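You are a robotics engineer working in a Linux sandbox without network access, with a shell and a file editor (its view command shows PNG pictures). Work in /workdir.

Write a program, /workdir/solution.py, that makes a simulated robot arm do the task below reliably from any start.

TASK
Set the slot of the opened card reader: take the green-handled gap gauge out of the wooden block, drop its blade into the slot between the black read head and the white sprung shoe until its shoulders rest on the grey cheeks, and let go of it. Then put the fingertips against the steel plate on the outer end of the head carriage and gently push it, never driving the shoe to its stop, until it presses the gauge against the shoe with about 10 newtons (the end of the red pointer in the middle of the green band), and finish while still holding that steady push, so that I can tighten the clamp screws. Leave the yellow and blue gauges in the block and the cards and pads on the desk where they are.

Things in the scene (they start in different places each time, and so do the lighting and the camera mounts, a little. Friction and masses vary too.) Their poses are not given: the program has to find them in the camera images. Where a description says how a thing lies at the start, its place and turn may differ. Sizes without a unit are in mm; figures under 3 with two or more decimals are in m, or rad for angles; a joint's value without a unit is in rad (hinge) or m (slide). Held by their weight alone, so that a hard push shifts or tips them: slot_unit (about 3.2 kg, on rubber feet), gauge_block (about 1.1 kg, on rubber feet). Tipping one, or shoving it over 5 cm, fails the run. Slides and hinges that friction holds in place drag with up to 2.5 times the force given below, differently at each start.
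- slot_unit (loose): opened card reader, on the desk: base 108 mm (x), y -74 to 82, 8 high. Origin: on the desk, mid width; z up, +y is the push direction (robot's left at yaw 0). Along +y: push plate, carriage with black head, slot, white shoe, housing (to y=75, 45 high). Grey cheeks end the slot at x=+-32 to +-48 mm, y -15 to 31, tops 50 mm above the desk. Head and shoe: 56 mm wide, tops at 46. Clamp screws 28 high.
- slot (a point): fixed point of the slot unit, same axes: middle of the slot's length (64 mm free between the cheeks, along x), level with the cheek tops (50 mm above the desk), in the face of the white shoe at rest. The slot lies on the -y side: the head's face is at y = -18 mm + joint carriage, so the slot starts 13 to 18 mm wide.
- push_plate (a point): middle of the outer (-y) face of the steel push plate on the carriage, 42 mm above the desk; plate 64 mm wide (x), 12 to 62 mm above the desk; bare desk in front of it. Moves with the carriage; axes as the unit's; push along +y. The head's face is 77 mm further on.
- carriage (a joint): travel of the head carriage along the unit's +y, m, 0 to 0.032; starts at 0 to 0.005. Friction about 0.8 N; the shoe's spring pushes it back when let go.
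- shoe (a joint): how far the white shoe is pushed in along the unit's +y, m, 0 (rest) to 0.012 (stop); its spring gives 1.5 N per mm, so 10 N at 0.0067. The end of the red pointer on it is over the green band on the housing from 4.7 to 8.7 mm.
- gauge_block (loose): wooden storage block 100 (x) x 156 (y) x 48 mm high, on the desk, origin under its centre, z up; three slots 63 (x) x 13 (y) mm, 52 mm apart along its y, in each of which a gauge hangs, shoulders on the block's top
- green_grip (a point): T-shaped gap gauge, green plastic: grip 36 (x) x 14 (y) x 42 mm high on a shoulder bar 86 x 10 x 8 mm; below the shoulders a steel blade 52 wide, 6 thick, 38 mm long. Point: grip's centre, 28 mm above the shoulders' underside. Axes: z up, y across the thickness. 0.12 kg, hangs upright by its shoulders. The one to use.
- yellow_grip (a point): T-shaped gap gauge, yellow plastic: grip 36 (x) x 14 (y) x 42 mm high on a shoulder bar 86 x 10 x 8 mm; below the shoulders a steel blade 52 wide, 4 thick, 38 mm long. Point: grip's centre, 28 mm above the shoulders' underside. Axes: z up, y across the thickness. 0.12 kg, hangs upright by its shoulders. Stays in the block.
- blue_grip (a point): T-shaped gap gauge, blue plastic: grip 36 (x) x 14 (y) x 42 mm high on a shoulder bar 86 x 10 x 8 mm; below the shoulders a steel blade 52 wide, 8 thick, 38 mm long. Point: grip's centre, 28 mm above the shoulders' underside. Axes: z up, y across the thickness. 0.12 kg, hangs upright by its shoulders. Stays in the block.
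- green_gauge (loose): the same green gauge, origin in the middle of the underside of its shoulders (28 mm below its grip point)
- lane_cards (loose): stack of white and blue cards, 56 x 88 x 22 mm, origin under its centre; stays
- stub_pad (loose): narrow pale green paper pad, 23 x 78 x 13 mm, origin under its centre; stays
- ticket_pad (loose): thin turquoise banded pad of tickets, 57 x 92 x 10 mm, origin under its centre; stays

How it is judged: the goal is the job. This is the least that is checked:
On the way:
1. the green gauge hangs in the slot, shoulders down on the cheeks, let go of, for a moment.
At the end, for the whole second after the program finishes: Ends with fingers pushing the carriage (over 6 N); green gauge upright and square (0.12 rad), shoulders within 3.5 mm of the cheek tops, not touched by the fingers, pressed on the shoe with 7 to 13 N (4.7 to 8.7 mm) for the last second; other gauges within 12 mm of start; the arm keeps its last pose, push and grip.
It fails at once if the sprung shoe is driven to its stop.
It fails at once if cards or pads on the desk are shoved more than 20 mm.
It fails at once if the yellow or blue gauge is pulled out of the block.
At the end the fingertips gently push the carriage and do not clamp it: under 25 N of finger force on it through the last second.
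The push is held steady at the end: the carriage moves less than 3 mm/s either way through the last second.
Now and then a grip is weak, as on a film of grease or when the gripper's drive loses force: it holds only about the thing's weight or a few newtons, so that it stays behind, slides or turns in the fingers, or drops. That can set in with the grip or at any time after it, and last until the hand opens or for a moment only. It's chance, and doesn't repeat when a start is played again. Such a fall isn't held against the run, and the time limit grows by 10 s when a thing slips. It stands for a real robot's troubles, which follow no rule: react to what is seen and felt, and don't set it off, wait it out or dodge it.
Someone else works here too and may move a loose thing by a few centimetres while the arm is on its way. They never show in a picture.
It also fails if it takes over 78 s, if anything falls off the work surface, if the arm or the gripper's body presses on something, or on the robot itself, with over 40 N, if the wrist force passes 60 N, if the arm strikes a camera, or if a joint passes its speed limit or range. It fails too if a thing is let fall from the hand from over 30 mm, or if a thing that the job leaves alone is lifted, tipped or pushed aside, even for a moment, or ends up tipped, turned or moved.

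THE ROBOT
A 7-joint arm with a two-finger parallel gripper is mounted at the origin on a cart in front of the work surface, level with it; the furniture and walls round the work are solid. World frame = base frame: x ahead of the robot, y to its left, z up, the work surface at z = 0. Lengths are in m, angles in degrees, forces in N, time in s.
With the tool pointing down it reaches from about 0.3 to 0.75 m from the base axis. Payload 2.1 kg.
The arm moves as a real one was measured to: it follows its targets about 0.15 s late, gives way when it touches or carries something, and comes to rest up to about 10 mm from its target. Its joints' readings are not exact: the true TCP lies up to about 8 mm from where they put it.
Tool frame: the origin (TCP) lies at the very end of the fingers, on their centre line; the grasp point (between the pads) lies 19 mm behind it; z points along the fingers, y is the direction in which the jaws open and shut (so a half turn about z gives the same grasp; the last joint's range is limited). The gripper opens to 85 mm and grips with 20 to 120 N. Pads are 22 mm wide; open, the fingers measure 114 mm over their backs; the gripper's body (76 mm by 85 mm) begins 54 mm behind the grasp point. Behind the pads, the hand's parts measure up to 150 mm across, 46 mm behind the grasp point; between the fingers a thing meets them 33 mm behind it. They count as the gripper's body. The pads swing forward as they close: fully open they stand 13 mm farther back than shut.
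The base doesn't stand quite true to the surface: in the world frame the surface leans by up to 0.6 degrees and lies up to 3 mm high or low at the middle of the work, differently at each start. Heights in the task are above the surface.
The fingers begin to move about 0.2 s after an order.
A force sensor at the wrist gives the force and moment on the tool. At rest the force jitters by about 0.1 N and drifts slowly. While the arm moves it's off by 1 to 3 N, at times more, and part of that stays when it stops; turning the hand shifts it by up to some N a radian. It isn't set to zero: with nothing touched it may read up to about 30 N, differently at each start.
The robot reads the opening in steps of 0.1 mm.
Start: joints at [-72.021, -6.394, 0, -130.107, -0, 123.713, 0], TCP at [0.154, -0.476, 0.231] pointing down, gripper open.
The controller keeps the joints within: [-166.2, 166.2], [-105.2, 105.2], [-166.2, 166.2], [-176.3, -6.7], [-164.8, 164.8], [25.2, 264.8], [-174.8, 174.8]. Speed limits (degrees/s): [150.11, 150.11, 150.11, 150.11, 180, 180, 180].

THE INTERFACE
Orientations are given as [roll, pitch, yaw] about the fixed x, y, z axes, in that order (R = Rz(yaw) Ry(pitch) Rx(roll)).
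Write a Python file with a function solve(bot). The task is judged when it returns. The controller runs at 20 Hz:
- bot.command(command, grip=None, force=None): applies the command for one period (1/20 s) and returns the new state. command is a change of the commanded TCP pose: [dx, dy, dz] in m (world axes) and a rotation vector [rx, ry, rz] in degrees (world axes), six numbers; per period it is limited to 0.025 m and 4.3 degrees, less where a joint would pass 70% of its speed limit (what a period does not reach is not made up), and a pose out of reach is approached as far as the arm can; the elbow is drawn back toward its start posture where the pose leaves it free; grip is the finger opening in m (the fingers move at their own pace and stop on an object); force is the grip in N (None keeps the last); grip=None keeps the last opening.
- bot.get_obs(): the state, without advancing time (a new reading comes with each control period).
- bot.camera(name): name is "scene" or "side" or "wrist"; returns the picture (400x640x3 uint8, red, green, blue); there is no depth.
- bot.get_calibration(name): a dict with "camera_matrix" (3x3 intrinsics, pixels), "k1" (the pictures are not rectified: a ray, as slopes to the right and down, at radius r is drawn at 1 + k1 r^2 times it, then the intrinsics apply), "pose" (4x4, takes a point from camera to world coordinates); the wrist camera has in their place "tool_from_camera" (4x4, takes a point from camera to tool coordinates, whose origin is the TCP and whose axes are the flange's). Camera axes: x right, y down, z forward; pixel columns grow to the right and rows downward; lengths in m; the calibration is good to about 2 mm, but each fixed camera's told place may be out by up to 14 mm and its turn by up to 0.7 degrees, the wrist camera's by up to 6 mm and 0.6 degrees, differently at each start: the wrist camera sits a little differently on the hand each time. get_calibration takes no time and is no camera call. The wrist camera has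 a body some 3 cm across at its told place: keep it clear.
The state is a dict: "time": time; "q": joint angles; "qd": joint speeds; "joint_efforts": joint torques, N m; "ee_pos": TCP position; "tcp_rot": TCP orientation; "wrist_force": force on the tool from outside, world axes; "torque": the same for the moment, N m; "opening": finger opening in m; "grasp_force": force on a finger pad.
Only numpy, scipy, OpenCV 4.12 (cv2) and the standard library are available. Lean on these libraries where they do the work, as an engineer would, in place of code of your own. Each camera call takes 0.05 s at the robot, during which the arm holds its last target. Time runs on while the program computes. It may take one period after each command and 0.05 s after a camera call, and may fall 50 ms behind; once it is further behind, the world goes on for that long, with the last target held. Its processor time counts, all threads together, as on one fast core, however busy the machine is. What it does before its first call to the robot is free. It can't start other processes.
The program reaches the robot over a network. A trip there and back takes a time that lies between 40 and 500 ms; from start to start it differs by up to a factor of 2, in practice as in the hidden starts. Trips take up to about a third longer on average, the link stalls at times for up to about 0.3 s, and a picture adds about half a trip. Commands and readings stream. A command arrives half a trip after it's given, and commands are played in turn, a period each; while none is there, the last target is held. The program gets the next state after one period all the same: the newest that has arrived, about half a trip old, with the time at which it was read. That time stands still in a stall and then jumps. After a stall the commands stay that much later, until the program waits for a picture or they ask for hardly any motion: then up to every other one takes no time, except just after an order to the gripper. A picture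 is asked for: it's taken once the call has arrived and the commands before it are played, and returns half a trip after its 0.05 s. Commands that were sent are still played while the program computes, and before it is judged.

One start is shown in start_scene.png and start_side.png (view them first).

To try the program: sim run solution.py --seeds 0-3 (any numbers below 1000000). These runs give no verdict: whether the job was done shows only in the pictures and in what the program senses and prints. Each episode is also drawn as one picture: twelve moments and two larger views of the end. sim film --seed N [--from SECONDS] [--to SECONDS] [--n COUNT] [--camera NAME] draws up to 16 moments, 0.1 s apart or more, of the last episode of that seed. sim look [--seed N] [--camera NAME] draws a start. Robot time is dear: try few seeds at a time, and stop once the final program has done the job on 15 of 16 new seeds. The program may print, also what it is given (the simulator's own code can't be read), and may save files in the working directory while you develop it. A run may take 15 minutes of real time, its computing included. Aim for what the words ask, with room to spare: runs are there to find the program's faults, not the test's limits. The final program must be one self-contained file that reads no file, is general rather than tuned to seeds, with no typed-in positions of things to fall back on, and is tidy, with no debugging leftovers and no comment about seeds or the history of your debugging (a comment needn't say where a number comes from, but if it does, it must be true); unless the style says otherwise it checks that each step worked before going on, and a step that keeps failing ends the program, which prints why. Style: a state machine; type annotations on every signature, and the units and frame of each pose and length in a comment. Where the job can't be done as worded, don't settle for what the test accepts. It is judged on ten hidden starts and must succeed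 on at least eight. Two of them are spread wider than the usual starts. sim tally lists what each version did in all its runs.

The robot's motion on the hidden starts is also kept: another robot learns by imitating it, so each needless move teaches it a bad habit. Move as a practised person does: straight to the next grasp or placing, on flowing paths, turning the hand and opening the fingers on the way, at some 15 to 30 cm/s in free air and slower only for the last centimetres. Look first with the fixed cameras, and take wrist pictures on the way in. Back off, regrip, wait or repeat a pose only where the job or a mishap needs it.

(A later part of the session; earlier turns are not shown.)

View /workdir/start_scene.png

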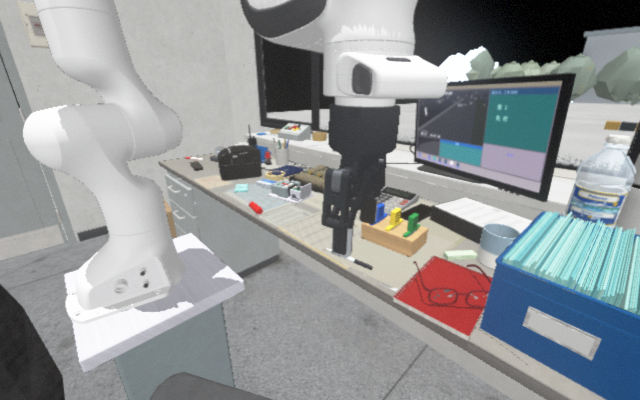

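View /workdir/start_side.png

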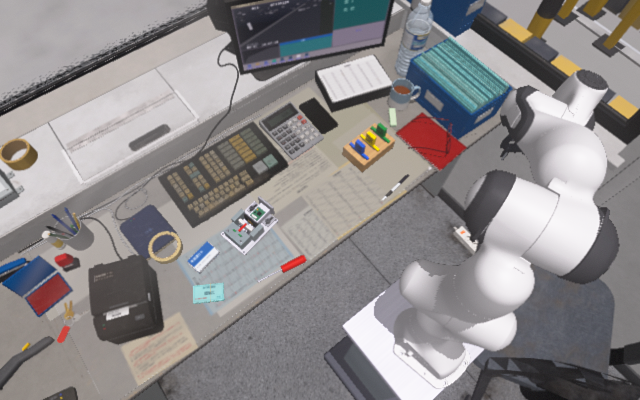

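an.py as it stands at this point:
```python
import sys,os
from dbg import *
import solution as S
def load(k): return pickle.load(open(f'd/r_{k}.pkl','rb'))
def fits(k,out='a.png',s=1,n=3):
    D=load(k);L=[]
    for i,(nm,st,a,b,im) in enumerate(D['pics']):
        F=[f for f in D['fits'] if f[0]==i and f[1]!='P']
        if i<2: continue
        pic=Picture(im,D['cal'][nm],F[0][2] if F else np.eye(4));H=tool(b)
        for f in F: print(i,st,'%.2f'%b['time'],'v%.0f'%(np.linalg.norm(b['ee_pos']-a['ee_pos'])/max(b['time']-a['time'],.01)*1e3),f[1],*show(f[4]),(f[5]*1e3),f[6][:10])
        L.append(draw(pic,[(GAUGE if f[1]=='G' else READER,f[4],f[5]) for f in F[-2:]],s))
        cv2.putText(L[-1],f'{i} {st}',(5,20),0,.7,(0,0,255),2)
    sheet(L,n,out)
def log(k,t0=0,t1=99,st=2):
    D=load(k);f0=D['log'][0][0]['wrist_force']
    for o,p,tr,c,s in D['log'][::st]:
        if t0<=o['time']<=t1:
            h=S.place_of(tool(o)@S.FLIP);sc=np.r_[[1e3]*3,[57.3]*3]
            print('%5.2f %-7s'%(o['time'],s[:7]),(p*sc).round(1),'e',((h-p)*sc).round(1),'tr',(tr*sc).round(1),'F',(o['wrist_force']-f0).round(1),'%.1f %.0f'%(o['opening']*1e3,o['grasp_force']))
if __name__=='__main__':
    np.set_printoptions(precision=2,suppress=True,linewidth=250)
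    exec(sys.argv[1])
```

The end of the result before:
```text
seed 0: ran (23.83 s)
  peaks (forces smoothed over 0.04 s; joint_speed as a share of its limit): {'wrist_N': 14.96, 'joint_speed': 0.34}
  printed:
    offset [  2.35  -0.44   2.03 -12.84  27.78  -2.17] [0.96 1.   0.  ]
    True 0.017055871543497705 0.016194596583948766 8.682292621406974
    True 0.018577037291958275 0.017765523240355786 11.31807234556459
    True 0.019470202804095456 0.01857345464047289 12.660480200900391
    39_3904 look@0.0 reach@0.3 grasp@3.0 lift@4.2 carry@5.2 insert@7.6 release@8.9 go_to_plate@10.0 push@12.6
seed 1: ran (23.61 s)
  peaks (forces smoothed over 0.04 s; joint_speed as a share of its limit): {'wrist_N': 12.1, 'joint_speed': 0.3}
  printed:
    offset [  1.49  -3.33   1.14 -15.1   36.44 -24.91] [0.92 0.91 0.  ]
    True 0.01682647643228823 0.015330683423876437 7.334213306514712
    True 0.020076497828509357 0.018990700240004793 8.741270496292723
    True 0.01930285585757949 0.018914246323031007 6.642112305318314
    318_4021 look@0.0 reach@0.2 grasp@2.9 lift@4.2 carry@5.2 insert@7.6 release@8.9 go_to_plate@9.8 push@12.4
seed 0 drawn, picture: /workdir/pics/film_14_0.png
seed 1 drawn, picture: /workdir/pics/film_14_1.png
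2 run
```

```bash
cd /workdir; python3 an.py "fits('39_3904','a.png');log('39_3904',7,19);fits('318_4021','b.png');log('318_4021',7,23,3)"
```

View /workdir/b.png

View /workdir/pics/film_14_0.png

```text
2 reach 2.27 v150 G [ 494.94 -180.89   51.4 ] [-0.94  0.56 -0.15] [0. 0.] [1.   0.73 0.  ]
3 reach 3.02 v167 G [ 497.66 -177.86   50.88] [-0.59  0.41  0.52] [0. 0.] [1.   0.86 0.  ]
4 lift 5.22 v161 G [ 496.62 -181.7   139.57] [-1.36  1.57 -0.16] [0. 0.] [0.91 1.   0.  ]
5 carry 6.83 v148 G [485.52 157.06 154.98] [  0.41   0.06 -18.61] [0. 0.] [0.94 1.   0.  ]
5 carry 6.83 v148 R [516.54 180.88   4.55] [ -0.01  -1.11 -19.77] [0.46 0.  ] [0.99 0.98 0.69 0.63 0.5  0.62 0.   1.   1.   1.  ]
6 carry 7.58 v112 G [508.61 184.12 122.22] [ -0.01  -0.61 -19.55] [0. 0.] [0.91 1.   0.  ]
6 carry 7.58 v112 R [515.64 183.29   4.96] [ -0.15  -1.03 -19.98] [0.38 0.  ] [0.93 0.95 0.75 0.56 0.5  0.62 0.   0.96 1.   1.  ]
7 release 9.99 v143 G [513.69 184.73  55.88] [ -0.59   0.82 -19.75] [0. 0.] [0.96 1.   0.  ]
7 release 9.99 v143 R [511.94 184.71   3.82] [  0.14  -0.77 -19.63] [0.34 0.  ] [0.92 0.9  0.62 0.49 0.38 0.62 0.   1.   1.   1.  ]
8 go_to_plate 11.75 v66 R [513.19 187.36   5.61] [ -0.04  -0.02 -19.41] [0.03 0.  ] [1.   0.67 0.65 0.   0.   0.   0.   0.   1.   0.98]
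9 push 17.86 v0 R [513.62 187.39   5.42] [ -0.24   0.1  -19.49] [16.19  5.06] [1.   0.42 0.62 0.   0.   0.   0.   0.   1.   1.  ]
10 push 19.66 v0 R [513.62 187.62   5.52] [ -0.16   0.09 -19.48] [17.77  6.58] [1.   0.42 0.66 0.   0.   0.   0.   0.   1.   0.98]
11 push 21.47 v0 R [513.68 187.81   5.66] [ -0.11   0.11 -19.46] [18.57  7.47] [1.   0.46 0.63 0.   0.   0.   0.   0.   1.   1.  ]
 7.03 carry   [503.7 182.2 153.8   0.   -2.5 -20.2] e [-7.2 -6.1  8.8  0.1  0.3 -1.5] tr [ 5.1 -1.1  1.6 -0.1 -0.9 -1.2] F [-1.7 -0.6 -1.4] 13.4 52
 7.12 carry   [508.6 182.9 146.2   0.   -2.7 -20.1] e [-10.5  -7.5  14.2   0.1   0.7  -1.5] tr [ 5.4 -0.2  1.7 -0.1 -0.9 -0.9] F [-2.1 -0.7 -0.8] 13.4 52
 7.22 carry   [513.6 182.6 137.8  -0.   -3.  -20.1] e [-13.3  -5.7  19.3   0.    0.8  -1.1] tr [ 5.9  1.5  1.6 -0.1 -1.  -0.5] F [-1.9 -0.6 -0.9] 13.4 52
 7.33 carry   [517.3 182.  129.9  -0.   -3.2 -20.1] e [-13.8  -1.6  21.4   0.1   0.7  -0.4] tr [ 6.9  3.   1.3 -0.2 -1.1 -0.3] F [-1.6 -0.2 -0.8] 13.4 52
 7.42 carry   [518.8 181.6 123.7  -0.   -3.3 -20.1] e [-10.9   1.6  19.    0.    0.5   0.1] tr [ 8.8  3.5  0.6 -0.2 -1.2 -0.2] F [-2.7  0.3 -0.8] 13.4 52
 7.67 insert  [518.7 182.  119.2  -0.   -3.3 -20.1] e [ 2.1  0.2  1.7 -0.   0.1  0.3] tr [ 9.2  3.1  0.3 -0.2 -1.3 -0.3] F [-2.  -0.7 -2.4] 13.4 52
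 7.78 insert  [518.5 182.9 115.7  -0.1  -3.3 -20.2] e [ 4.3 -0.7  3.1  0.   0.2  0.3] tr [ 8.4  3.   0.7 -0.2 -1.3 -0.4] F [-1.3 -0.3 -1.6] 13.4 52
 7.88 insert  [518.3 183.7 112.4  -0.1  -3.4 -20.3] e [ 4.3 -1.1  6.   0.   0.3  0.3] tr [ 7.2  3.   0.8 -0.3 -1.4 -0.4] F [-1.6 -0.4 -1.3] 13.4 52
 7.97 insert  [518.2 184.1 109.   -0.1  -3.4 -20.3] e [ 2.7  0.2  8.4 -0.1  0.3  0.2] tr [ 6.1  2.9  0.3 -0.3 -1.4 -0.5] F [-1.9 -0.5 -1.2] 13.4 52
 8.07 insert  [518.2 184.1 105.5  -0.1  -3.4 -20.3] e [ 0.2  1.7  8.9 -0.2  0.3  0.1] tr [ 5.5  2.7 -0.5 -0.3 -1.5 -0.5] F [-1.9  0.2 -1.2] 13.4 52
 8.18 insert  [518.2 184.1 102.4  -0.1  -3.4 -20.3] e [-1.8  2.   7.7 -0.2  0.2 -0. ] tr [ 5.6  2.1 -1.4 -0.2 -1.6 -0.5] F [-2.4  0.1 -1.1] 13.4 52
 8.28 insert  [518.2 184.1  98.9  -0.1  -3.4 -20.3] e [-2.1  1.   6.2 -0.2  0.1 -0.1] tr [ 6.2  1.6 -2.  -0.2 -1.7 -0.5] F [-2.  -0.3 -1.4] 13.4 52
 8.38 insert  [518.2 184.1  94.6  -0.1  -3.4 -20.3] e [-1.  -0.6  6.1 -0.1 -0.  -0.2] tr [ 6.8  1.4 -2.2 -0.1 -1.7 -0.5] F [-2.1 -1.  -1.5] 13.4 52
 8.47 insert  [518.2 184.1  88.6  -0.1  -3.4 -20.3] e [ 0.3 -1.5  8.2 -0.  -0.1 -0.3] tr [ 6.9  1.7 -2.3 -0.1 -1.7 -0.4] F [-2.1 -0.8 -1.1] 13.4 52
 8.57 insert  [518.2 184.1  82.2  -0.1  -3.4 -20.3] e [ 0.8 -1.3 10.7  0.  -0.1 -0.3] tr [ 6.8  2.1 -2.5 -0.1 -1.7 -0.3] F [-1.7 -0.7 -1.5] 13.4 52
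 8.68 insert  [518.2 184.1  76.8  -0.1  -3.4 -20.3] e [ 0.5 -0.2 11.2  0.  -0.  -0.2] tr [ 6.6  2.4 -2.9 -0.1 -1.7 -0.3] F [-1.7 -0.8 -1.4] 13.4 52
 8.78 insert  [518.2 184.1  73.5  -0.1  -3.4 -20.3] e [-0.2  0.8  8.  -0.   0.   0.1] tr [ 6.5  2.4 -3.7 -0.1 -1.7 -0.2] F [-1.  -0.4 -1.3] 13.4 52
 8.88 insert  [518.2 184.1  70.7  -0.1  -3.4 -20.3] e [-0.7  1.   3.9 -0.   0.1  0.2] tr [ 6.6  2.1 -4.4 -0.1 -1.7 -0.3] F [-2.1 -0.4 -2. ] 13.4 52
 8.97 release [517.7 185.   71.5  -0.2  -3.3 -20.2] e [ 0.7 -0.2 -0.4  0.  -0.1 -0. ] tr [ 6.7  2.  -4.4 -0.1 -1.7 -0.3] F [-4.5 -0.9 10.2] 13.4 54
 9.07 release [517.7 185.   71.5  -0.2  -3.3 -20.2] e [ 1.4  0.  -0.1  0.1 -0.3 -0. ] tr [ 6.4  2.  -4.4 -0.1 -1.7 -0.3] F [-3.9 -0.5  8. ] 13.4 53
 9.18 release [517.7 185.   71.5  -0.2  -3.3 -20.2] e [ 1.5  0.3 -0.  -0.  -0.3  0. ] tr [ 6.   2.  -4.3 -0.1 -1.6 -0.3] F [-3.8 -1.3  8.4] 13.4 54
 9.28 release [517.7 185.   71.5  -0.2  -3.3 -20.2] e [ 1.2  0.1 -0.9 -0.1 -0.3  0.1] tr [ 5.6  1.9 -4.3 -0.1 -1.5 -0.3] F [-2.  -0.4  0.2] 24.2 0
 9.38 release [517.7 185.   76.3  -0.2  -3.3 -20.2] e [ 0.8 -0.6 -7.1 -0.2 -0.3  0.1] tr [ 5.3  1.9 -4.2  0.  -1.4 -0.3] F [-1.8 -0.4 -0.2] 31.9 0
 9.45 release [517.7 185.   87.9  -0.2  -3.3 -20.2] e [  0.8  -1.  -19.   -0.3  -0.3   0.1] tr [ 5.1  2.1 -4.1  0.1 -1.4 -0.3] F [-1.9 -0.4 -0.3] 32.1 0
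 9.57 release [517.7 185.  101.6  -0.2  -3.3 -20.2] e [  1.5  -1.1 -32.4  -0.3  -0.4   0.1] tr [ 4.9  2.3 -4.   0.2 -1.3 -0.3] F [-2.  -0.6 -0.9] 32.1 0
 9.68 release [517.7 185.  113.1  -0.2  -3.3 -20.2] e [  3.9  -0.2 -41.3  -0.1  -0.7   0.1] tr [ 4.5  2.5 -3.4  0.3 -1.3 -0.4] F [-1.7 -0.9 -0.5] 32.1 0
 9.78 release [517.7 185.  118.   -0.2  -3.3 -20.2] e [  8.1   1.5 -38.9   0.4  -1.3  -0. ] tr [ 3.1  2.5  0.8  0.3 -1.1 -0.4] F [-1.7 -0.2 -1.3] 32.1 0
10.09 go_to_p [517.1 183.5 118.1  -0.2  -3.1 -21.5] e [ 9.7  3.7  6.   0.9 -2.   0.5] tr [ 0.   2.   2.   0.3 -0.4 -0.2] F [-1.6 -0.5  1.2] 32.1 0
10.19 go_to_p [515.4 179.4 118.6  -0.1  -2.7 -25. ] e [ 8.6  6.9 10.3  0.6 -2.1  4.1] tr [-2.2  2.  -0.4  0.2  0.1 -0.2] F [-1.9  0.4  1.8] 32.1 0
10.29 go_to_p [512.9 173.4 119.2  -0.1  -2.  -30.4] e [ 5.  10.3  4.4 -0.  -1.9  9. ] tr [-3.4  1.9 -3.1  0.3  0.5 -0.1] F [-2.  -0.3  0.4] 28.5 0
10.39 go_to_p [509.8 165.9 120.   -0.   -1.1 -36.9] e [ 3.1 13.2 -3.7 -0.3 -1.7 13.6] tr [-3.4  1.6 -4.   0.4  0.6 -0.1] F [-2.   0.3 -0.9] 13.7 0
10.49 go_to_p [506.3 157.7 120.7   0.1  -0.2 -44.2] e [ 4.8 14.8 -8.9 -0.3 -1.8 16.8] tr [-3.   1.3 -3.   0.5  0.6 -0.2] F [-1.4 -0.5 -0.8] 0.4 0
10.59 go_to_p [502.8 149.3 121.3   0.2   0.7 -51.6] e [  8.9  15.2 -10.3  -0.2  -2.1  18.6] tr [-2.9  1.1 -0.9  0.6  0.4 -0.2] F [-1.4  0.1  0. ] 0.0 0
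10.69 go_to_p [499.4 141.2 121.8   0.2   1.6 -58.6] e [12.7 15.1 -9.8 -0.  -2.2 19. ] tr [-3.7  1.2  1.4  0.7  0.3 -0.3] F [ 0.1 -0.5  0.6] 0.0 0
10.79 go_to_p [496.5 134.2 122.    0.3   2.4 -64.8] e [14.1 14.3 -6.7  0.1 -2.  18.2] tr [-5.5  1.5  3.6  0.9  0.2 -0.3] F [-1.9 -1.4  0.1] 0.0 0
10.89 go_to_p [493.5 127.1 121.    0.4   3.2 -71. ] e [12.6 14.3 -2.   0.2 -1.9 17.6] tr [-7.5  1.6  5.3  1.1  0.  -0.4] F [ 0.4 -0.4 -0.1] 0.0 0
10.99 go_to_p [490.2 119.1 118.3   0.4   4.1 -78.1] e [ 9.3 16.   3.5  0.2 -1.9 18.3] tr [-9.   1.5  6.3  1.2 -0.1 -0.5] F [-0.3 -0.  -0. ] 0.0 0
11.09 go_to_p [486.7 110.7 114.3   0.5   5.1 -85.5] e [ 4.6 17.7  8.6 -0.1 -1.8 19.3] tr [-9.4  1.2  6.6  1.4 -0.3 -0.5] F [ 0.1 -0.7  0.1] 0.0 0
11.19 go_to_p [483.2 102.4 109.4   0.6   6.  -92.8] e [-0.4 17.5 12.5 -0.8 -1.6 19.8] tr [-8.6  0.7  6.4  1.5 -0.7 -0.6] F [-1.   1.  -0.2] 0.0 0
11.29 go_to_p [480.1  95.  103.7   0.7   6.8 -99.3] e [-2.2 15.6 14.7 -1.1 -1.4 19.1] tr [-6.9  0.1  5.6  1.7 -1.2 -0.7] F [-0.3 -0.4  0.7] 0.0 0
11.39 go_to_p [ 477.6   88.9   97.8    0.7    7.5 -104.6] e [-1.9 12.4 14.3 -0.8 -1.1 17.2] tr [-5.  -0.3  4.7  1.7 -1.8 -0.8] F [ 0.5 -0.6  0.3] 0.0 0
11.49 go_to_p [ 475.9   84.9   92.     0.8    8.  -108.2] e [-1.4  8.4 12.2 -0.4 -0.5 13.9] tr [-3.4 -0.8  4.   1.8 -2.3 -1.1] F [ 0.7 -0.2 -1.5] 0.0 0
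11.59 go_to_p [ 475.3   83.4   86.6    0.8    8.1 -109.5] e [-2.4  3.9 10.2  0.2  0.3  9.3] tr [-2.4 -1.4  3.5  1.7 -2.5 -2.1] F [ 0.5 -0.5  0.2] 0.0 0
11.85 go_to_p [ 475.9   84.4   81.5    0.6    8.1 -109.5] e [-6.6 -4.2  4.8  0.9  1.4 -0.6] tr [-0.9 -0.8  3.6  1.4 -2.2 -2.4] F [ 0.7 -1.   0.2] 0.0 0
11.95 go_to_p [ 477.1   86.4   76.4    0.3    8.  -109.5] e [-7.3 -6.5 10.   1.2  1.6 -1.7] tr [ 0.7 -0.1  4.   1.1 -1.9 -2.1] F [ 1.8 -0.8 -0.2] 0.0 0
12.05 go_to_p [ 478.1   88.1   71.3    0.1    8.  -109.4] e [-7.1 -7.1 15.7  1.5  1.7 -1.8] tr [ 2.1  0.8  3.7  0.9 -1.5 -1.6] F [ 1.  -0.9  0.1] 0.0 0
12.15 go_to_p [ 478.3   88.4   65.7    0.     8.  -109.4] e [-4.9 -4.4 20.2  1.6  1.7 -1.5] tr [ 3.6  2.   2.8  0.6 -1.  -1.1] F [ 1.5 -1.   0.7] 0.0 0
12.25 go_to_p [ 478.3   88.4   58.7    0.     8.  -109.4] e [-2.3 -0.8 22.7  1.3  1.5 -1.1] tr [ 4.6  2.9  1.8  0.3 -0.4 -0.7] F [ 1.2 -0.1  0.8] 0.0 0
12.35 go_to_p [ 478.3   88.4   51.5    0.     8.  -109.4] e [-0.4  1.9 22.   0.7  1.  -0.7] tr [ 5.1  2.9  0.9  0.  -0.  -0.4] F [1.8 0.  0.3] 0.0 0
12.45 go_to_p [ 478.3   88.4   45.9    0.     8.  -109.4] e [ 0.1  2.8 18.2  0.   0.5 -0.5] tr [ 5.2  2.3 -0.4 -0.1  0.2 -0.2] F [ 0.6 -0.2  0.9] 0.0 0
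12.55 go_to_p [ 478.3   88.4   43.7    0.     8.  -109.4] e [-1.1  2.5 11.  -0.8 -0.  -0.5] tr [ 5.2  1.5 -2.8 -0.3  0.2 -0. ] F [1.3 0.1 0.6] 0.0 0
12.65 push    [ 478.3   88.4   43.7    0.     8.  -109.4] e [-2.8  1.8  2.8 -1.4 -0.4 -0.7] tr [ 5.7  0.8 -4.8 -0.3 -0.1  0.1] F [ 1.4 -0.5  0.2] 0.0 0
12.75 push    [ 478.3   88.4   43.7    0.     8.  -109.4] e [-3.   0.5 -3.6 -1.3 -0.7 -0.7] tr [ 6.6  0.4 -5.1 -0.3 -0.6  0.3] F [ 0.7 -0.9  0.2] 0.0 0
12.85 push    [ 478.3   88.4   43.7    0.     8.  -109.4] e [-1.2 -0.2 -6.9 -0.9 -0.7 -0.5] tr [ 7.4  0.3 -3.7 -0.2 -1.   0.4] F [ 0.9 -0.6 -0.3] 0.0 0
12.95 push    [ 478.5   88.8   43.7    0.     8.  -109.4] e [ 1.3 -0.6 -6.6 -0.3 -0.6 -0.2] tr [ 7.5  0.4 -1.6 -0.1 -1.3  0.5] F [ 1.3 -0.9  0.5] 0.0 0
13.05 push    [ 478.9   89.9   43.7    0.     8.  -109.4] e [ 2.8 -1.7 -5.8  0.  -0.4 -0. ] tr [ 6.9  0.5  0.3  0.  -1.4  0.5] F [ 1.3 -0.8  0.2] 0.0 0
13.15 push    [ 479.5   91.7   43.7    0.     8.  -109.4] e [ 3.  -3.2 -4.9  0.2 -0.3  0.1] tr [ 5.9  0.7  2.   0.1 -1.4  0.5] F [ 1.3 -0.9 -0. ] 0.0 0
13.25 push    [ 480.3   93.9   43.7    0.     8.  -109.4] e [ 2.9 -4.5 -3.6  0.3 -0.2  0.2] tr [ 4.8  1.1  3.3  0.2 -1.4  0.5] F [ 1.2 -0.8  0. ] 0.0 0
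13.35 push    [ 481.2   96.5   43.7    0.     8.  -109.4] e [ 2.6 -5.  -1.9  0.4 -0.   0.4] tr [ 3.7  1.6  4.2  0.3 -1.3  0.4] F [ 1.5 -0.9  0.3] 0.0 0
13.45 push    [ 482.1   99.2   43.7    0.     8.  -109.4] e [ 2.  -5.  -0.6  0.5  0.1  0.7] tr [ 2.6  2.2  4.7  0.3 -1.2  0.3] F [ 1.1 -0.3  0.7] 0.0 0
13.55 push    [ 483.1  102.    43.7    0.     8.  -109.4] e [ 0.7 -5.  -0.   0.6  0.2  1. ] tr [ 1.8  2.6  4.8  0.4 -1.   0.1] F [ 1.9 -1.4  0.1] 0.0 1
13.65 push    [ 484.1  104.8   43.7    0.     8.  -109.4] e [-0.4 -6.6  0.1  0.5  0.2  1. ] tr [ 1.3  3.1  4.8  0.4 -0.8 -0.2] F [ 1.9 -2.8 -0. ] 0.0 1
13.75 push    [ 485.   107.3   43.7    0.     8.  -109.4] e [-1.3 -7.5  0.3  0.5  0.2  0.7] tr [ 1.1  3.9  4.8  0.4 -0.7 -0.4] F [ 2.  -2.9 -0.5] 0.0 1
13.85 push    [ 485.8  109.6   43.7    0.     8.  -109.4] e [-1.9 -6.8  0.7  0.4  0.3  0.3] tr [ 1.1  5.   4.7  0.3 -0.5 -0.6] F [ 1.6 -3.1 -1. ] 0.0 1
13.95 push    [ 486.4  111.3   43.7    0.     8.  -109.4] e [-2.1 -5.1  1.5  0.4  0.5 -0. ] tr [ 1.3  5.9  4.4  0.3 -0.4 -0.6] F [ 1.  -3.2 -1.3] 0.0 1
14.05 push    [ 486.8  112.5   43.7    0.     8.  -109.4] e [-1.9 -2.7  2.3  0.4  0.6 -0.2] tr [ 1.7  6.6  3.9  0.2 -0.2 -0.6] F [ 1.5 -3.8 -2.6] 0.0 2
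14.15 push    [ 486.9  112.9   43.7    0.     8.  -109.4] e [-1.7 -2.2  2.4  0.4  0.4 -0.3] tr [ 2.1  7.   3.2  0.1 -0.  -0.5] F [ 0.4 -5.  -1.3] 0.0 2
14.25 push    [ 486.9  112.9   43.7    0.     8.  -109.4] e [-1.7 -2.1  2.4  0.4  0.3 -0.3] tr [ 2.6  7.6  2.5 -0.   0.1 -0.4] F [ 0.1 -5.6 -1. ] 0.0 2
14.35 push    [ 486.9  112.9   43.7    0.     8.  -109.4] e [-1.5 -1.8  2.3  0.3  0.1 -0.2] tr [ 3.1  8.2  1.8 -0.   0.3 -0.3] F [-0.8 -5.9  0.7] 0.0 3
14.45 push    [ 486.9  112.9   43.7    0.     8.  -109.4] e [-1.4 -1.4  2.3  0.2 -0.  -0.1] tr [ 3.5  8.7  1.  -0.   0.3 -0.2] F [-1.2 -6.4  1.5] 0.0 3
14.55 push    [ 486.9  112.9   43.7    0.     8.  -109.4] e [-1.2 -1.1  2.3  0.1 -0.  -0. ] tr [ 3.9  9.1  0.4 -0.   0.4 -0.2] F [-1.6 -6.9  2.4] 0.0 3
14.65 push    [ 486.9  112.9   43.7    0.     8.  -109.4] e [-1.2 -0.9  2.3 -0.  -0.1 -0. ] tr [ 4.3  9.4 -0.3  0.   0.4 -0.2] F [-2.1 -7.1  3.4] 0.0 3
14.75 push    [ 486.9  112.9   43.7    0.     8.  -109.4] e [-1.2 -0.8  2.2 -0.  -0.1 -0. ] tr [ 4.6  9.7 -1.   0.   0.4 -0.2] F [-2.5 -7.1  4.1] 0.0 4
14.85 push    [ 486.9  112.9   43.7    0.     8.  -109.4] e [-1.1 -0.7  2.2 -0.  -0.1 -0. ] tr [ 5.   9.9 -1.7  0.   0.4 -0.2] F [-2.5 -7.3  4.6] 0.0 4
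14.95 push    [ 486.9  112.9   43.7    0.     8.  -109.4] e [-1.1 -0.6  2.1 -0.  -0.1  0. ] tr [ 5.3 10.1 -2.3  0.1  0.3 -0.2] F [-2.9 -7.5  5.3] 0.0 4
15.05 push    [ 486.9  112.9   43.7    0.     8.  -109.4] e [-1.  -0.4  2.1 -0.  -0.   0. ] tr [ 5.6 10.3 -3.   0.1  0.3 -0.2] F [-3.1 -7.7  6.2] 0.0 4
15.15 push    [ 486.9  112.9   43.7    0.     8.  -109.4] e [-0.9 -0.3  2.1 -0.  -0.   0. ] tr [ 5.9 10.4 -3.6  0.1  0.3 -0.2] F [-3.6 -7.7  6.7] 0.0 4
15.25 push    [ 486.9  112.9   43.7    0.     8.  -109.4] e [-0.9 -0.2  2.  -0.  -0.   0. ] tr [ 6.2 10.4 -4.2  0.1  0.3 -0.2] F [-3.6 -7.8  7.5] 0.0 4
15.35 push    [ 486.9  112.9   43.7    0.     8.  -109.4] e [-0.8 -0.1  2.1 -0.  -0.   0.1] tr [ 6.4 10.5 -4.8  0.1  0.3 -0.2] F [-3.8 -8.1  8.1] 0.0 4
15.45 push    [ 486.9  112.9   43.7    0.     8.  -109.4] e [-0.8  0.   2.  -0.  -0.   0.1] tr [ 6.7 10.5 -5.5  0.1  0.3 -0.3] F [-4.1 -8.   8.9] -0.0 4
15.55 push    [ 486.9  112.9   43.7    0.     8.  -109.4] e [-0.8  0.1  1.9 -0.1 -0.   0.1] tr [ 6.9 10.5 -6.1  0.1  0.2 -0.3] F [-3.7 -8.4  8.1] -0.0 4
15.65 push    [ 486.9  112.9   43.7    0.     8.  -109.4] e [-0.6  0.1  1.5 -0.1 -0.   0.1] tr [ 7.1 10.5 -6.6  0.1  0.2 -0.3] F [-3.4 -8.6  8.6] 0.0 4
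15.75 push    [ 486.9  112.9   43.7    0.     8.  -109.4] e [-0.4  0.2  1.1 -0.1 -0.1  0.1] tr [ 7.3 10.4 -7.   0.1  0.2 -0.3] F [-3.2 -8.6  8.7] 0.0 4
15.85 push    [ 486.9  112.9   43.7    0.     8.  -109.4] e [-0.3  0.1  0.6 -0.1 -0.1  0. ] tr [ 7.4 10.3 -7.3  0.1  0.2 -0.3] F [-3.2 -8.2  8.3] -0.0 4
15.95 push    [ 486.9  112.9   43.7    0.     8.  -109.4] e [-0.1  0.1  0.1 -0.2 -0.1  0. ] tr [ 7.5 10.3 -7.5  0.1  0.1 -0.4] F [-3.1 -7.9  8.3] -0.0 4
16.05 push    [ 486.9  112.9   43.7    0.     8.  -109.4] e [-0.   0.1 -0.2 -0.2 -0.1  0. ] tr [ 7.5 10.3 -7.5  0.1  0.  -0.4] F [-3.1 -8.1  8.5] -0.0 4
16.15 push    [ 486.9  112.9   43.7    0.     8.  -109.4] e [-0.   0.  -0.2 -0.2 -0.1 -0. ] tr [ 7.5 10.3 -7.4  0.1 -0.  -0.4] F [-3.1 -8.1  8.5] -0.0 4
16.25 push    [ 486.9  112.9   43.7    0.     8.  -109.4] e [-0.1  0.1 -0.2 -0.2 -0.1 -0. ] tr [ 7.5 10.3 -7.4  0.1 -0.1 -0.4] F [-3.1 -8.2  8.3] -0.0 4
16.35 push    [ 486.9  112.9   43.7    0.     8.  -109.4] e [-0.   0.  -0.2 -0.2 -0.1 -0. ] tr [ 7.5 10.2 -7.3  0.1 -0.2 -0.4] F [-3.2 -8.2  8.2] -0.0 4
16.40 push    [ 486.9  112.9   43.7    0.     8.  -109.4] e [-0.   0.1 -0.2 -0.2 -0.1 -0. ] tr [ 7.6 10.2 -7.2  0.1 -0.2 -0.4] F [-3.3 -8.3  8.2] -0.0 4
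< truncated lines 104-135 >
...92 0.81 0.61 0.5  0.62 0.   1.   1.   1.  ]
8 go_to_plate 11.57 v67 R [524.52 118.5    0.5 ] [-0.89  0.55 17.61] [1.92 0.  ] [0.97 0.67 0.7  0.   0.   0.   0.   0.   0.49 1.  ]
9 push 17.53 v0 R [524.01 119.38   1.31] [-0.94  0.53 17.82] [15.33  4.83] [0.92 0.89 0.83 0.   0.   0.   0.   0.   0.93 0.93]
10 push 19.35 v0 R [523.17 119.67   1.5 ] [-1.05  0.54 17.58] [18.99  8.08] [0.76 0.42 0.82 0.   0.   0.   0.   0.   0.89 0.96]
11 push 21.12 v0 R [523.18 119.65   1.35] [-0.94  0.56 17.5 ] [18.91  7.3 ] [0.76 0.4  0.61 0.   0.   0.   0.   0.   0.89 0.93]
 7.03 carry   [521.6 106.1 153.6  -0.2  -1.6  15.8] e [-4.4 -8.   8.8 -0.2 -0.1  0.9] tr [-1.1  1.5  4.5  0.4 -1.6 -0.3] F [ 0.4  1.6 -1.2] 13.4 52
 7.17 carry   [524.8 113.2 142.1  -0.2  -1.6  16.2] e [ -8.2 -12.1  18.5  -0.1  -0.2   0. ] tr [-0.2  2.1  4.5  0.4 -1.5 -0.6] F [-0.1  1.6 -1. ] 13.4 52
 7.33 carry   [528.2 118.1 129.9  -0.3  -1.6  16.6] e [-11.6  -6.2  22.6   0.3  -0.4  -0.3] tr [ 1.3  2.8  4.2  0.4 -1.4 -0.7] F [-0.2  1.6 -0.5] 13.4 52
 7.47 carry   [529.7 119.9 120.   -0.3  -1.6  16.8] e [-11.3   0.5  18.    0.7  -0.4  -0.3] tr [ 4.8  2.5  2.9  0.2 -1.3 -0.6] F [ 0.   2.4 -0.5] 13.4 52
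 7.73 insert  [529.6 120.2 113.8  -0.4  -1.8  16.6] e [-0.4  0.7  4.9  0.7  0.   0.1] tr [ 6.7  2.   2.1 -0.1 -1.3 -0.5] F [ 0.5  1.7 -1.2] 13.4 52
 7.88 insert  [529.4 120.6 109.1  -0.6  -2.1  16.4] e [1.2 0.2 6.3 0.6 0.4 0.2] tr [ 6.5  1.6  1.6 -0.3 -1.3 -0.5] F [ 0.4  1.9 -1.5] 13.4 52
 8.03 insert  [529.4 120.7 104.   -0.6  -2.2  16.3] e [0.9 1.3 8.3 0.3 0.3 0.1] tr [ 6.   1.3  0.5 -0.5 -1.5 -0.6] F [ 0.2  2.4 -1. ] 13.4 52
 8.18 insert  [529.4 120.7  99.2  -0.6  -2.2  16.3] e [-0.6  1.4  6.6 -0.   0.1 -0.1] tr [ 5.8  0.7 -0.7 -0.5 -1.6 -0.6] F [ 0.3  2.2 -1.4] 13.4 52
 8.33 insert  [529.4 120.7  93.7  -0.6  -2.2  16.3] e [-0.9 -0.1  5.1 -0.1 -0.  -0.2] tr [ 6.2  0.3 -1.4 -0.5 -1.6 -0.6] F [-0.1  1.9 -1.4] 13.4 52
 8.48 insert  [529.4 120.7  85.3  -0.6  -2.2  16.3] e [-0.  -0.9  8.2 -0.  -0.1 -0.3] tr [ 6.4  0.5 -1.6 -0.4 -1.6 -0.5] F [ 0.5  2.3 -1.5] 13.4 52
 8.63 insert  [529.4 120.7  76.   -0.6  -2.2  16.3] e [ 0.1  0.1 11.1 -0.  -0.1 -0.2] tr [ 6.4  0.7 -2.  -0.4 -1.6 -0.3] F [ 0.2  2.3 -0.9] 13.4 52
 8.78 insert  [529.4 120.7  70.3  -0.6  -2.2  16.3] e [-0.4  0.4  6.9  0.   0.  -0.1] tr [ 6.5  0.6 -3.2 -0.4 -1.6 -0.3] F [ 0.6  2.1 -1.5] 13.4 52
 8.93 insert  [529.4 120.7  66.1  -0.6  -2.2  16.3] e [ 0.3  0.   2.   0.  -0.  -0. ] tr [ 6.7  0.5 -3.7 -0.4 -1.6 -0.3] F [-2.   2.  10.2] 13.4 54
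 9.08 release [529.7 120.7  68.1  -0.6  -2.2  16.3] e [ 0.6 -0.1  0.1 -0.1 -0.1  0.1] tr [ 6.5  0.5 -3.8 -0.4 -1.6 -0.3] F [-1.4  1.9  7.3] 13.4 53
 9.23 release [529.7 120.7  68.1  -0.6  -2.2  16.3] e [ 0.8 -0.  -0.2 -0.2 -0.1  0.1] tr [ 6.3  0.5 -3.8 -0.4 -1.5 -0.3] F [0.4 2.2 0.5] 20.5 0
 9.38 release [529.7 120.7  78.4  -0.6  -2.2  16.3] e [  1.2  -0.9 -12.   -0.3  -0.1   0. ] tr [ 5.9  0.6 -3.8 -0.3 -1.4 -0.3] F [ 0.   2.  -0.1] 32.1 0
 9.53 release [529.7 120.7  98.9  -0.6  -2.2  16.3] e [  2.9  -0.8 -31.2  -0.4  -0.3   0. ] tr [ 5.5  0.9 -3.6 -0.2 -1.4 -0.3] F [-0.3  2.1 -1. ] 32.1 0
 9.68 release [529.7 120.7 114.3  -0.6  -2.2  16.3] e [ 10.8   1.  -33.3  -0.6  -1.6   0.1] tr [ 3.5  1.  -2.4 -0.1 -1.1 -0.3] F [ 1.1  1.7 -0.5] 32.1 0
 9.95 go_to_p [530.1 119.2 115.8  -0.6  -2.   15. ] e [ 6.4  1.   3.5 -0.9 -1.4  0.7] tr [-0.9  0.7  1.9 -0.  -0.3 -0.3] F [0.2 2.  1. ] 32.1 0
10.10 go_to_p [531.9 112.3 116.6  -0.5  -1.3   9. ] e [-0.1  7.   6.2 -0.7 -1.5  6.3] tr [-3.   0.3 -0.7  0.2  0.3 -0.2] F [1.3 2.8 0.6] 31.5 0
10.25 go_to_p [534.7 101.6 117.7  -0.4  -0.2  -0.3] e [-6.5  9.6 -2.1 -0.3 -1.6 12.6] tr [-2.8 -0.  -2.4  0.3  0.5 -0.2] F [0.7 2.4 0.6] 10.0 0
10.40 go_to_p [538.   89.1 118.7  -0.2   1.1 -11.1] e [-7.3  9.6 -5.7 -0.2 -2.2 16.2] tr [-1.   0.3 -1.2  0.3  0.6 -0.2] F [ 0.5  1.7 -0.9] 0.0 0
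10.55 go_to_p [541.2  76.8 119.5  -0.1   2.3 -21.8] e [-4.1 10.2 -0.7 -0.2 -2.6 17.1] tr [ 0.3  0.5  0.1  0.3  0.7 -0.3] F [ 0.6  0.8 -0.5] 0.0 0
10.70 go_to_p [544.   66.4 119.4   0.    3.4 -30.9] e [-2.4  8.2  3.7 -0.1 -2.3 15.6] tr [ 0.6  0.4 -0.5  0.4  1.  -0.3] F [0.7 1.1 1.2] 0.0 0
10.85 go_to_p [547.1  54.6 116.1   0.1   4.6 -41.1] e [-3.5  8.5  4.5 -0.1 -2.  16. ] tr [ 0.8  0.6 -1.5  0.6  1.  -0.4] F [0.  1.9 0.9] 0.0 0
11.00 go_to_p [550.4  42.  109.9   0.3   5.9 -52.1] e [-4.5 11.3  5.5 -0.1 -2.  17.2] tr [ 1.3  0.7 -1.8  0.8  1.  -0.4] F [0.6 0.3 0.4] 0.0 0
11.15 go_to_p [553.5  30.5 101.9   0.4   7.1 -62.1] e [-4.3 10.5  7.9 -0.  -1.9 16.6] tr [ 1.9  0.4 -1.6  1.   0.9 -0.5] F [ 1.1  0.7 -0.3] 0.0 0
11.30 go_to_p [555.7  22.1  93.2   0.5   8.  -69.4] e [-5.3  5.4  9.8 -0.2 -1.  13.4] tr [ 2.7  0.5 -1.8  1.3  0.7 -0.6] F [0.  0.7 0.4] 0.0 0
11.45 go_to_p [556.5  18.8  85.    0.5   8.3 -72.2] e [-6.4  0.2  9.8 -0.7  0.4  7.6] tr [ 4.6  1.  -2.5  1.3  0.3 -1.6] F [ 0.2 -1.1 -0.5] 0.0 0
11.72 go_to_p [556.3  19.7  76.7   0.1   7.8 -72.3] e [-0.8 -2.9  4.4 -0.3  1.5 -0.7] tr [ 5.6  1.9 -2.5  1.1 -0.  -2.1] F [ 0.1 -1.  -0.4] 0.0 0
11.87 go_to_p [555.9  20.8  68.   -0.5   7.2 -72.4] e [-0.1 -1.5 10.6  0.3  2.1 -1. ] tr [ 5.9  2.7 -2.6  0.8 -0.3 -1.7] F [-0.2 -0.5  0.6] 0.0 0
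12.02 go_to_p [555.9  20.9  58.5  -0.6   7.1 -72.5] e [-0.3  3.7 13.1  0.1  2.  -0.8] tr [ 6.1  2.4 -3.3  0.  -0.5 -1.3] F [ 1.1 -0.6  0. ] 0.0 0
12.17 go_to_p [555.9  20.9  47.8  -0.6   7.1 -72.5] e [-0.2  4.2 12.5 -0.3  0.9 -0.6] tr [ 6.2  0.7 -3.9 -0.6 -0.7 -1. ] F [ 0.2  0.7 -0.3] 0.0 0
12.32 go_to_p [555.9  20.9  40.7  -0.6   7.1 -72.5] e [ 0.4  1.4  7.5 -0.4  0.2 -0.4] tr [ 6.2 -0.7 -4.8 -0.8 -0.9 -0.8] F [ 0.3 -0.2 -0.5] 0.0 0
12.47 push    [555.9  20.9  40.1  -0.6   7.1 -72.5] e [ 0.6 -0.4 -2.3 -0.4 -0.2 -0.5] tr [ 6.  -1.  -5.6 -0.7 -1.1 -0.6] F [-0.1 -0.1 -0. ] 0.0 0
12.62 push    [555.9  20.9  40.1  -0.6   7.1 -72.5] e [ 1.1 -0.  -6.5 -0.2 -0.3 -0.5] tr [ 5.6 -0.8 -3.6 -0.6 -1.2 -0.4] F [ 0.1 -0.1 -0.4] 0.0 0
12.77 push    [555.8  21.4  40.1  -0.6   7.1 -72.5] e [ 2.2  0.2 -6.1 -0.  -0.2 -0.5] tr [ 5.  -0.9 -0.8 -0.4 -1.2 -0.1] F [-0.2 -0.2  0.1] 0.0 0
12.92 push    [555.1  23.3  40.1  -0.6   7.1 -72.5] e [ 3.9 -2.3 -4.1  0.2 -0.2 -0.5] tr [ 3.9 -1.1  1.7 -0.4 -1.2  0.1] F [ 0.3 -0.2  0.1] 0.0 0
13.07 push    [554.1  26.5  40.   -0.6   7.1 -72.5] e [ 6.3 -4.4 -1.3  0.5 -0.2 -0.2] tr [ 2.1 -0.7  3.1 -0.3 -1.   0.3] F [ 0.2 -0.4  0. ] 0.0 0
13.22 push    [552.9  30.4  39.9  -0.6   7.1 -72.5] e [ 6.2 -4.1 -0.6  0.5 -0.1  0.2] tr [-0.3 -0.3  3.5 -0.3 -0.8  0.3] F [ 0.8 -0.5  0.5] 0.0 0
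13.37 push    [551.6  34.5  39.9  -0.6   7.1 -72.5] e [ 3.2 -3.4 -1.7  0.2  0.1  0.6] tr [-2.1 -0.1  4.  -0.3 -0.6  0.2] F [ 0.3  0.1 -0. ] 0.0 0
13.52 push    [550.4  38.3  39.8  -0.6   7.1 -72.5] e [ 3.  -5.8 -1.2  0.1  0.   0.6] tr [-3.   0.2  4.7 -0.4 -0.6 -0.1] F [ 2.2 -2.1 -1.6] 0.0 1
13.67 push    [549.4  41.5  39.8  -0.6   7.1 -72.5] e [ 2.6 -5.9 -0.7 -0.1 -0.   0.3] tr [-3.9  1.5  5.1 -0.4 -0.5 -0.3] F [ 2.9 -2.4 -2. ] 0.0 1
13.82 push    [548.7  43.5  39.7  -0.6   7.1 -72.5] e [ 1.1 -2.4 -0.4 -0.2  0.1  0.1] tr [-4.5  2.8  5.4 -0.4 -0.6 -0.4] F [ 3.4 -3.2 -3.4] 0.0 2
13.97 push    [548.6  43.9  39.7  -0.6   7.1 -72.5] e [ 0.9 -1.7 -0.3 -0.  -0.1  0. ] tr [-4.9  3.3  5.6 -0.4 -0.7 -0.4] F [ 3.4 -3.8 -3.1] 0.0 2
14.12 push    [548.6  43.9  39.7  -0.6   7.1 -72.5] e [ 0.9 -1.6 -0.3  0.1 -0.2 -0. ] tr [-5.3  4.1  5.8 -0.3 -0.6 -0.4] F [ 3.7 -4.4 -2.8] 0.0 3
14.27 push    [548.6  43.9  39.7  -0.6   7.1 -72.5] e [ 0.9 -1.5 -0.3  0.1 -0.2 -0. ] tr [-5.7  4.8  5.9 -0.2 -0.6 -0.4] F [ 3.7 -4.8 -2.8] 0.0 3
14.42 push    [548.6  43.9  39.7  -0.6   7.1 -72.5] e [ 0.8 -1.2 -0.3  0.1 -0.2 -0. ] tr [-6.   5.4  6.1 -0.1 -0.5 -0.4] F [ 3.6 -5.1 -2.9] 0.0 3
14.57 push    [548.6  43.9  39.7  -0.6   7.1 -72.5] e [ 0.7 -1.  -0.3  0.1 -0.2  0. ] tr [-6.4  5.9  6.2 -0.1 -0.4 -0.4] F [ 3.6 -5.3 -3. ] 0.0 3
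14.72 push    [548.6  43.9  39.7  -0.6   7.1 -72.5] e [ 0.7 -0.9 -0.3  0.1 -0.2  0. ] tr [-6.7  6.3  6.4  0.  -0.4 -0.4] F [ 3.8 -5.5 -3.1] 0.0 3
14.87 push    [548.6  43.9  39.7  -0.6   7.1 -72.5] e [ 0.6 -0.8 -0.3  0.1 -0.1 -0. ] tr [-7.   6.7  6.5  0.1 -0.3 -0.4] F [ 3.9 -5.6 -3.2] 0.0 3
15.02 push    [548.6  43.9  39.7  -0.6   7.1 -72.5] e [ 0.6 -0.7 -0.3  0.1 -0.1  0. ] tr [-7.2  7.1  6.7  0.1 -0.2 -0.4] F [ 4.  -5.9 -3.3] 0.0 3
15.17 push    [548.6  43.9  39.7  -0.6   7.1 -72.5] e [ 0.6 -0.6 -0.3  0.1 -0.1  0. ] tr [-7.5  7.3  6.8  0.1 -0.2 -0.4] F [ 4.  -5.9 -3.4] 0.0 3
15.32 push    [548.6  43.9  39.7  -0.6   7.1 -72.5] e [ 0.5 -0.5 -0.3  0.1 -0.1 -0. ] tr [-7.8  7.6  7.   0.1 -0.1 -0.4] F [ 4.2 -5.9 -3.6] 0.0 3
15.47 push    [548.6  43.9  39.7  -0.6   7.1 -72.5] e [ 0.5 -0.4 -0.3  0.1 -0.1 -0. ] tr [-8.   7.8  7.1  0.2 -0.1 -0.4] F [ 4.2 -6.1 -3.7] 0.0 3
15.62 push    [548.6  43.9  39.7  -0.6   7.1 -72.5] e [ 0.5 -0.4 -0.3  0.1 -0.1 -0. ] tr [-8.2  8.   7.2  0.2 -0.  -0.4] F [ 4.2 -6.2 -3.9] 0.0 3
15.77 push    [548.6  43.9  39.7  -0.6   7.1 -72.5] e [ 0.5 -0.3 -0.3  0.1 -0.1  0. ] tr [-8.4  8.1  7.4  0.2  0.  -0.4] F [ 4.3 -6.2 -4. ] 0.0 3
15.92 push    [548.6  43.9  39.7  -0.6   7.1 -72.5] e [ 0.5 -0.3 -0.3  0.1 -0.1 -0. ] tr [-8.6  8.3  7.5  0.2  0.1 -0.3] F [ 4.3 -6.2 -4.1] 0.0 4
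16.07 push    [548.6  43.9  39.7  -0.6   7.1 -72.5] e [ 0.4 -0.2 -0.3  0.1 -0.1 -0. ] tr [-8.8  8.4  7.7  0.2  0.1 -0.3] F [ 4.3 -6.3 -4.2] 0.0 4
16.22 push    [548.6  43.9  39.7  -0.6   7.1 -72.5] e [ 0.5 -0.2 -0.3  0.1 -0.1 -0. ] tr [-9.   8.5  7.8  0.2  0.2 -0.3] F [ 4.4 -6.4 -4.3] 0.0 4
16.37 push    [548.6  43.9  39.7  -0.6   7.1 -72.5] e [ 0.5 -0.1 -0.3  0.1 -0.  -0. ] tr [-9.2  8.5  7.9  0.2  0.2 -0.3] F [ 4.4 -6.4 -4.4] 0.0 4
16.52 push    [548.6  43.9  39.7  -0.6   7.1 -72.5] e [ 0.4 -0.1 -0.3  0.1 -0.   0. ] tr [-9.4  8.6  8.   0.3  0.3 -0.3] F [ 4.4 -6.4 -4.5] 0.0 4
16.67 push    [548.6  43.9  39.7  -0.6   7.1 -72.5] e [ 0.4 -0.1 -0.3  0.1 -0.  -0. ] tr [-9.6  8.6  8.2  0.3  0.3 -0.3] F [ 4.5 -6.4 -4.7] 0.0 4
16.82 push    [548.6  43.9  39.7  -0.6   7.1 -72.5] e [ 0.4 -0.1 -0.3  0.1 -0.  -0. ] tr [-9.8  8.7  8.3  0.3  0.3 -0.3] F [ 4.5 -6.4 -4.6] 0.0 4
16.97 push    [548.6  43.9  39.7  -0.6   7.1 -72.5] e [ 0.4 -0.1 -0.3  0.1 -0.   0. ] tr [-9.9  8.7  8.4  0.3  0.4 -0.3] F [ 4.6 -6.5 -4.7] 0.0 4
17.12 push    [548.6  43.9  39.7  -0.6   7.1 -72.5] e [ 0.4 -0.  -0.3  0.1 -0.   0. ] tr [-9.9  8.7  8.4  0.3  0.4 -0.3] F [ 4.7 -6.5 -4.9] 0.0 4
17.27 push    [548.6  43.9  39.7  -0.6   7.1 -72.5] e [ 0.3 -0.  -0.3  0.1 -0.   0. ] tr [-9.9  8.7  8.4  0.3  0.4 -0.3] F [ 4.7 -6.4 -5. ] 0.0 4
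17.42 push    [548.6  43.9  39.7  -0.6   7.1 -72.5] e [ 0.4 -0.1 -0.3  0.1 -0.  -0. ] tr [-9.9  8.7  8.4  0.3  0.4 -0.3] F [ 4.7 -6.4 -5. ] 0.0 4
17.68 push    [547.7  46.6  39.7  -0.6   7.1 -72.5] e [ 1.2 -2.7 -0.2  0.1 -0.  -0. ] tr [-10.1   8.8   8.5   0.3   0.4  -0.3] F [ 4.7 -6.5 -5.1] 0.0 4
17.83 push    [547.6  47.1  39.7  -0.6   7.1 -72.5] e [ 1.1 -2.3 -0.2  0.  -0.   0. ] tr [-10.5   9.4   8.6   0.3   0.4  -0.3] F [ 5.3 -7.5 -5.2] 0.0 4
17.98 push    [547.6  47.1  39.7  -0.6   7.1 -72.5] e [ 0.8 -1.6 -0.2 -0.  -0.1 -0. ] tr [-10.9  10.3   8.7   0.3   0.5  -0.3] F [ 5.9 -8.5 -5.6] 0.0 5
18.13 push    [547.6  47.1  39.7  -0.6   7.1 -72.5] e [ 0.7 -1.4 -0.2 -0.  -0.1 -0. ] tr [-11.2  11.    8.8   0.4   0.5  -0.3] F [ 6.1 -8.6 -5.6] 0.0 5
18.28 push    [547.6  47.1  39.7  -0.6   7.1 -72.5] e [ 0.7 -1.2 -0.2 -0.  -0.1 -0. ] tr [-11.6  11.6   8.9   0.4   0.5  -0.3] F [ 6.4 -8.9 -5.7] 0.0 5
18.43 push    [547.6  47.1  39.7  -0.6   7.1 -72.5] e [ 0.1 -0.7 -0.2 -0.  -0.1  0. ] tr [-11.8  12.1   9.    0.5   0.5  -0.3] F [ 5.7 -8.5 -5.5] 0.0 5
18.58 push    [547.6  47.1  39.7  -0.6   7.1 -72.5] e [-0.8  0.3 -0.2 -0.1 -0.1  0.1] tr [-11.7  12.3   9.    0.5   0.5  -0.3] F [ 5.4 -8.1 -5.7] 0.0 5
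18.73 push    [547.6  47.1  39.7  -0.6   7.1 -72.5] e [-1.   0.5 -0.2 -0.1 -0.   0.1] tr [-11.3  12.1   9.1   0.5   0.4  -0.3] F [ 5.6 -8.  -5.8] 0.0 4
18.88 push    [547.6  47.1  39.7  -0.6   7.1 -72.5] e [-1.   0.4 -0.2 -0.1 -0.   0.1] tr [-11.3  12.1   9.1   0.5   0.4  -0.3] F [ 5.5 -7.6 -5.8] 0.0 4
19.03 push    [547.6  47.1  39.7  -0.6   7.1 -72.5] e [-1.   0.4 -0.2 -0.1 -0.   0.1] tr [-11.3  12.1   9.1   0.5   0.4  -0.3] F [ 5.5 -7.7 -5.7] 0.0 4
19.18 push    [547.6  47.1  39.7  -0.6   7.1 -72.5] e [-1.   0.4 -0.2 -0.1 -0.   0.1] tr [-11.3  12.1   9.1   0.5   0.4  -0.3] F [ 5.4 -7.7 -5.7] 0.0 4
19.45 push    [547.6  46.9  39.7  -0.6   7.1 -72.5] e [-1.1  0.7 -0.2 -0.1 -0.   0.1] tr [-11.   12.    9.2   0.6   0.4  -0.4] F [ 5.5 -7.8 -5.7] 0.0 4
19.60 push    [547.7  46.8  39.7  -0.6   7.1 -72.5] e [-1.1  0.7 -0.2 -0.1 -0.   0. ] tr [-10.5  11.7   9.3   0.6   0.4  -0.4] F [ 5.4 -7.3 -5.8] 0.0 4
19.75 push    [547.7  46.8  39.7  -0.6   7.1 -72.5] e [-1.1  0.7 -0.2 -0.1 -0.   0. ] tr [-10.   11.4   9.3   0.6   0.3  -0.4] F [ 5.3 -7.  -6. ] 0.0 4
19.90 push    [547.7  46.8  39.7  -0.6   7.1 -72.5] e [-1.1  0.6 -0.2 -0.1 -0.   0. ] tr [-9.6 11.2  9.4  0.6  0.3 -0.4] F [ 5.2 -6.7 -6.2] 0.0 4
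20.05 push    [547.7  46.8  39.7  -0.6   7.1 -72.5] e [-1.1  0.6 -0.2 -0.1  0.   0. ] tr [-9.1 10.9  9.5  0.7  0.2 -0.4] F [ 5.2 -6.5 -6.3] 0.0 4
20.20 push    [547.7  46.8  39.7  -0.6   7.1 -72.5] e [-1.1  0.6 -0.1 -0.1  0.   0. ] tr [-8.6 10.6  9.6  0.7  0.2 -0.5] F [ 5.  -6.2 -6. ] 0.0 4
20.35 push    [547.7  46.8  39.7  -0.6   7.1 -72.5] e [-1.1  0.6 -0.2 -0.1  0.   0. ] tr [-8.1 10.3  9.6  0.7  0.2 -0.5] F [ 5.1 -6.1 -6.2] 0.0 3
20.50 push    [547.7  46.8  39.7  -0.6   7.1 -72.5] e [-1.1  0.6 -0.2 -0.1  0.  -0. ] tr [-7.6 10.1  9.7  0.7  0.1 -0.5] F [ 5.  -5.9 -6.3] 0.0 3
20.65 push    [547.7  46.8  39.7  -0.6   7.1 -72.5] e [-1.   0.6 -0.1 -0.1  0.  -0. ] tr [-7.6 10.1  9.7  0.7  0.1 -0.5] F [ 4.  -5.9 -5.9] 0.0 3
20.80 push    [547.7  46.8  39.7  -0.6   7.1 -72.5] e [-1.   0.6 -0.1 -0.1  0.  -0. ] tr [-7.6 10.1  9.7  0.7  0.1 -0.5] F [ 4.  -6.  -5.9] 0.0 3
20.95 push    [547.7  46.8  39.7  -0.6   7.1 -72.5] e [-1.   0.5 -0.1 -0.1  0.  -0. ] tr [-7.6 10.1  9.7  0.7  0.1 -0.5] F [ 4. -6. -6.] 0.0 3
21.22 push    [547.7  46.7  39.7  -0.6   7.1 -72.5] e [-1.1  0.7 -0.  -0.1  0.  -0. ] tr [-7.3  9.9  9.7  0.7  0.1 -0.5] F [ 4.1 -5.9 -6. ] 0.0 3
21.37 push    [547.7  46.6  39.7  -0.6   7.1 -72.5] e [-1.1  0.7 -0.1 -0.1  0.  -0. ] tr [-6.8  9.6  9.8  0.7  0.1 -0.5] F [ 4.  -5.7 -5.9] 0.0 3
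21.52 push    [547.7  46.6  39.7  -0.6   7.1 -72.5] e [-1.1  0.7 -0.  -0.1  0.1 -0. ] tr [-6.3  9.3  9.8  0.6  0.  -0.5] F [ 3.4 -5.5 -5.5] 0.0 3
21.67 push    [547.7  46.6  39.7  -0.6   7.1 -72.5] e [-1.1  0.6 -0.  -0.1  0.1 -0. ] tr [-5.8  9.   9.8  0.6 -0.  -0.5] F [ 3.6 -5.3 -5.5] 0.0 3
21.82 push    [547.7  46.6  39.7  -0.6   7.1 -72.5] e [-1.   0.5  0.1 -0.1  0.1 -0. ] tr [-5.4  8.8  9.8  0.6 -0.  -0.4] F [ 3.2 -5.3 -5.3] 0.0 3
21.97 push    [547.7  46.6  39.7  -0.6   7.1 -72.5] e [-1.   0.5  0.  -0.1  0.1 -0. ] tr [-4.9  8.5  9.8  0.6 -0.1 -0.4] F [ 3.2 -5.1 -5.4] 0.0 3
22.12 push    [547.7  46.6  39.7  -0.6   7.1 -72.5] e [-1.   0.4  0.1 -0.1  0.1 -0.1] tr [-4.5  8.3  9.8  0.6 -0.1 -0.4] F [ 3.  -5.1 -5.2] 0.0 3
22.27 push    [547.7  46.6  39.7  -0.6   7.1 -72.5] e [-1.   0.3  0.1 -0.1  0.1 -0.1] tr [-4.   8.2  9.7  0.6 -0.1 -0.4] F [ 2.9 -5.1 -5.2] 0.0 3
```

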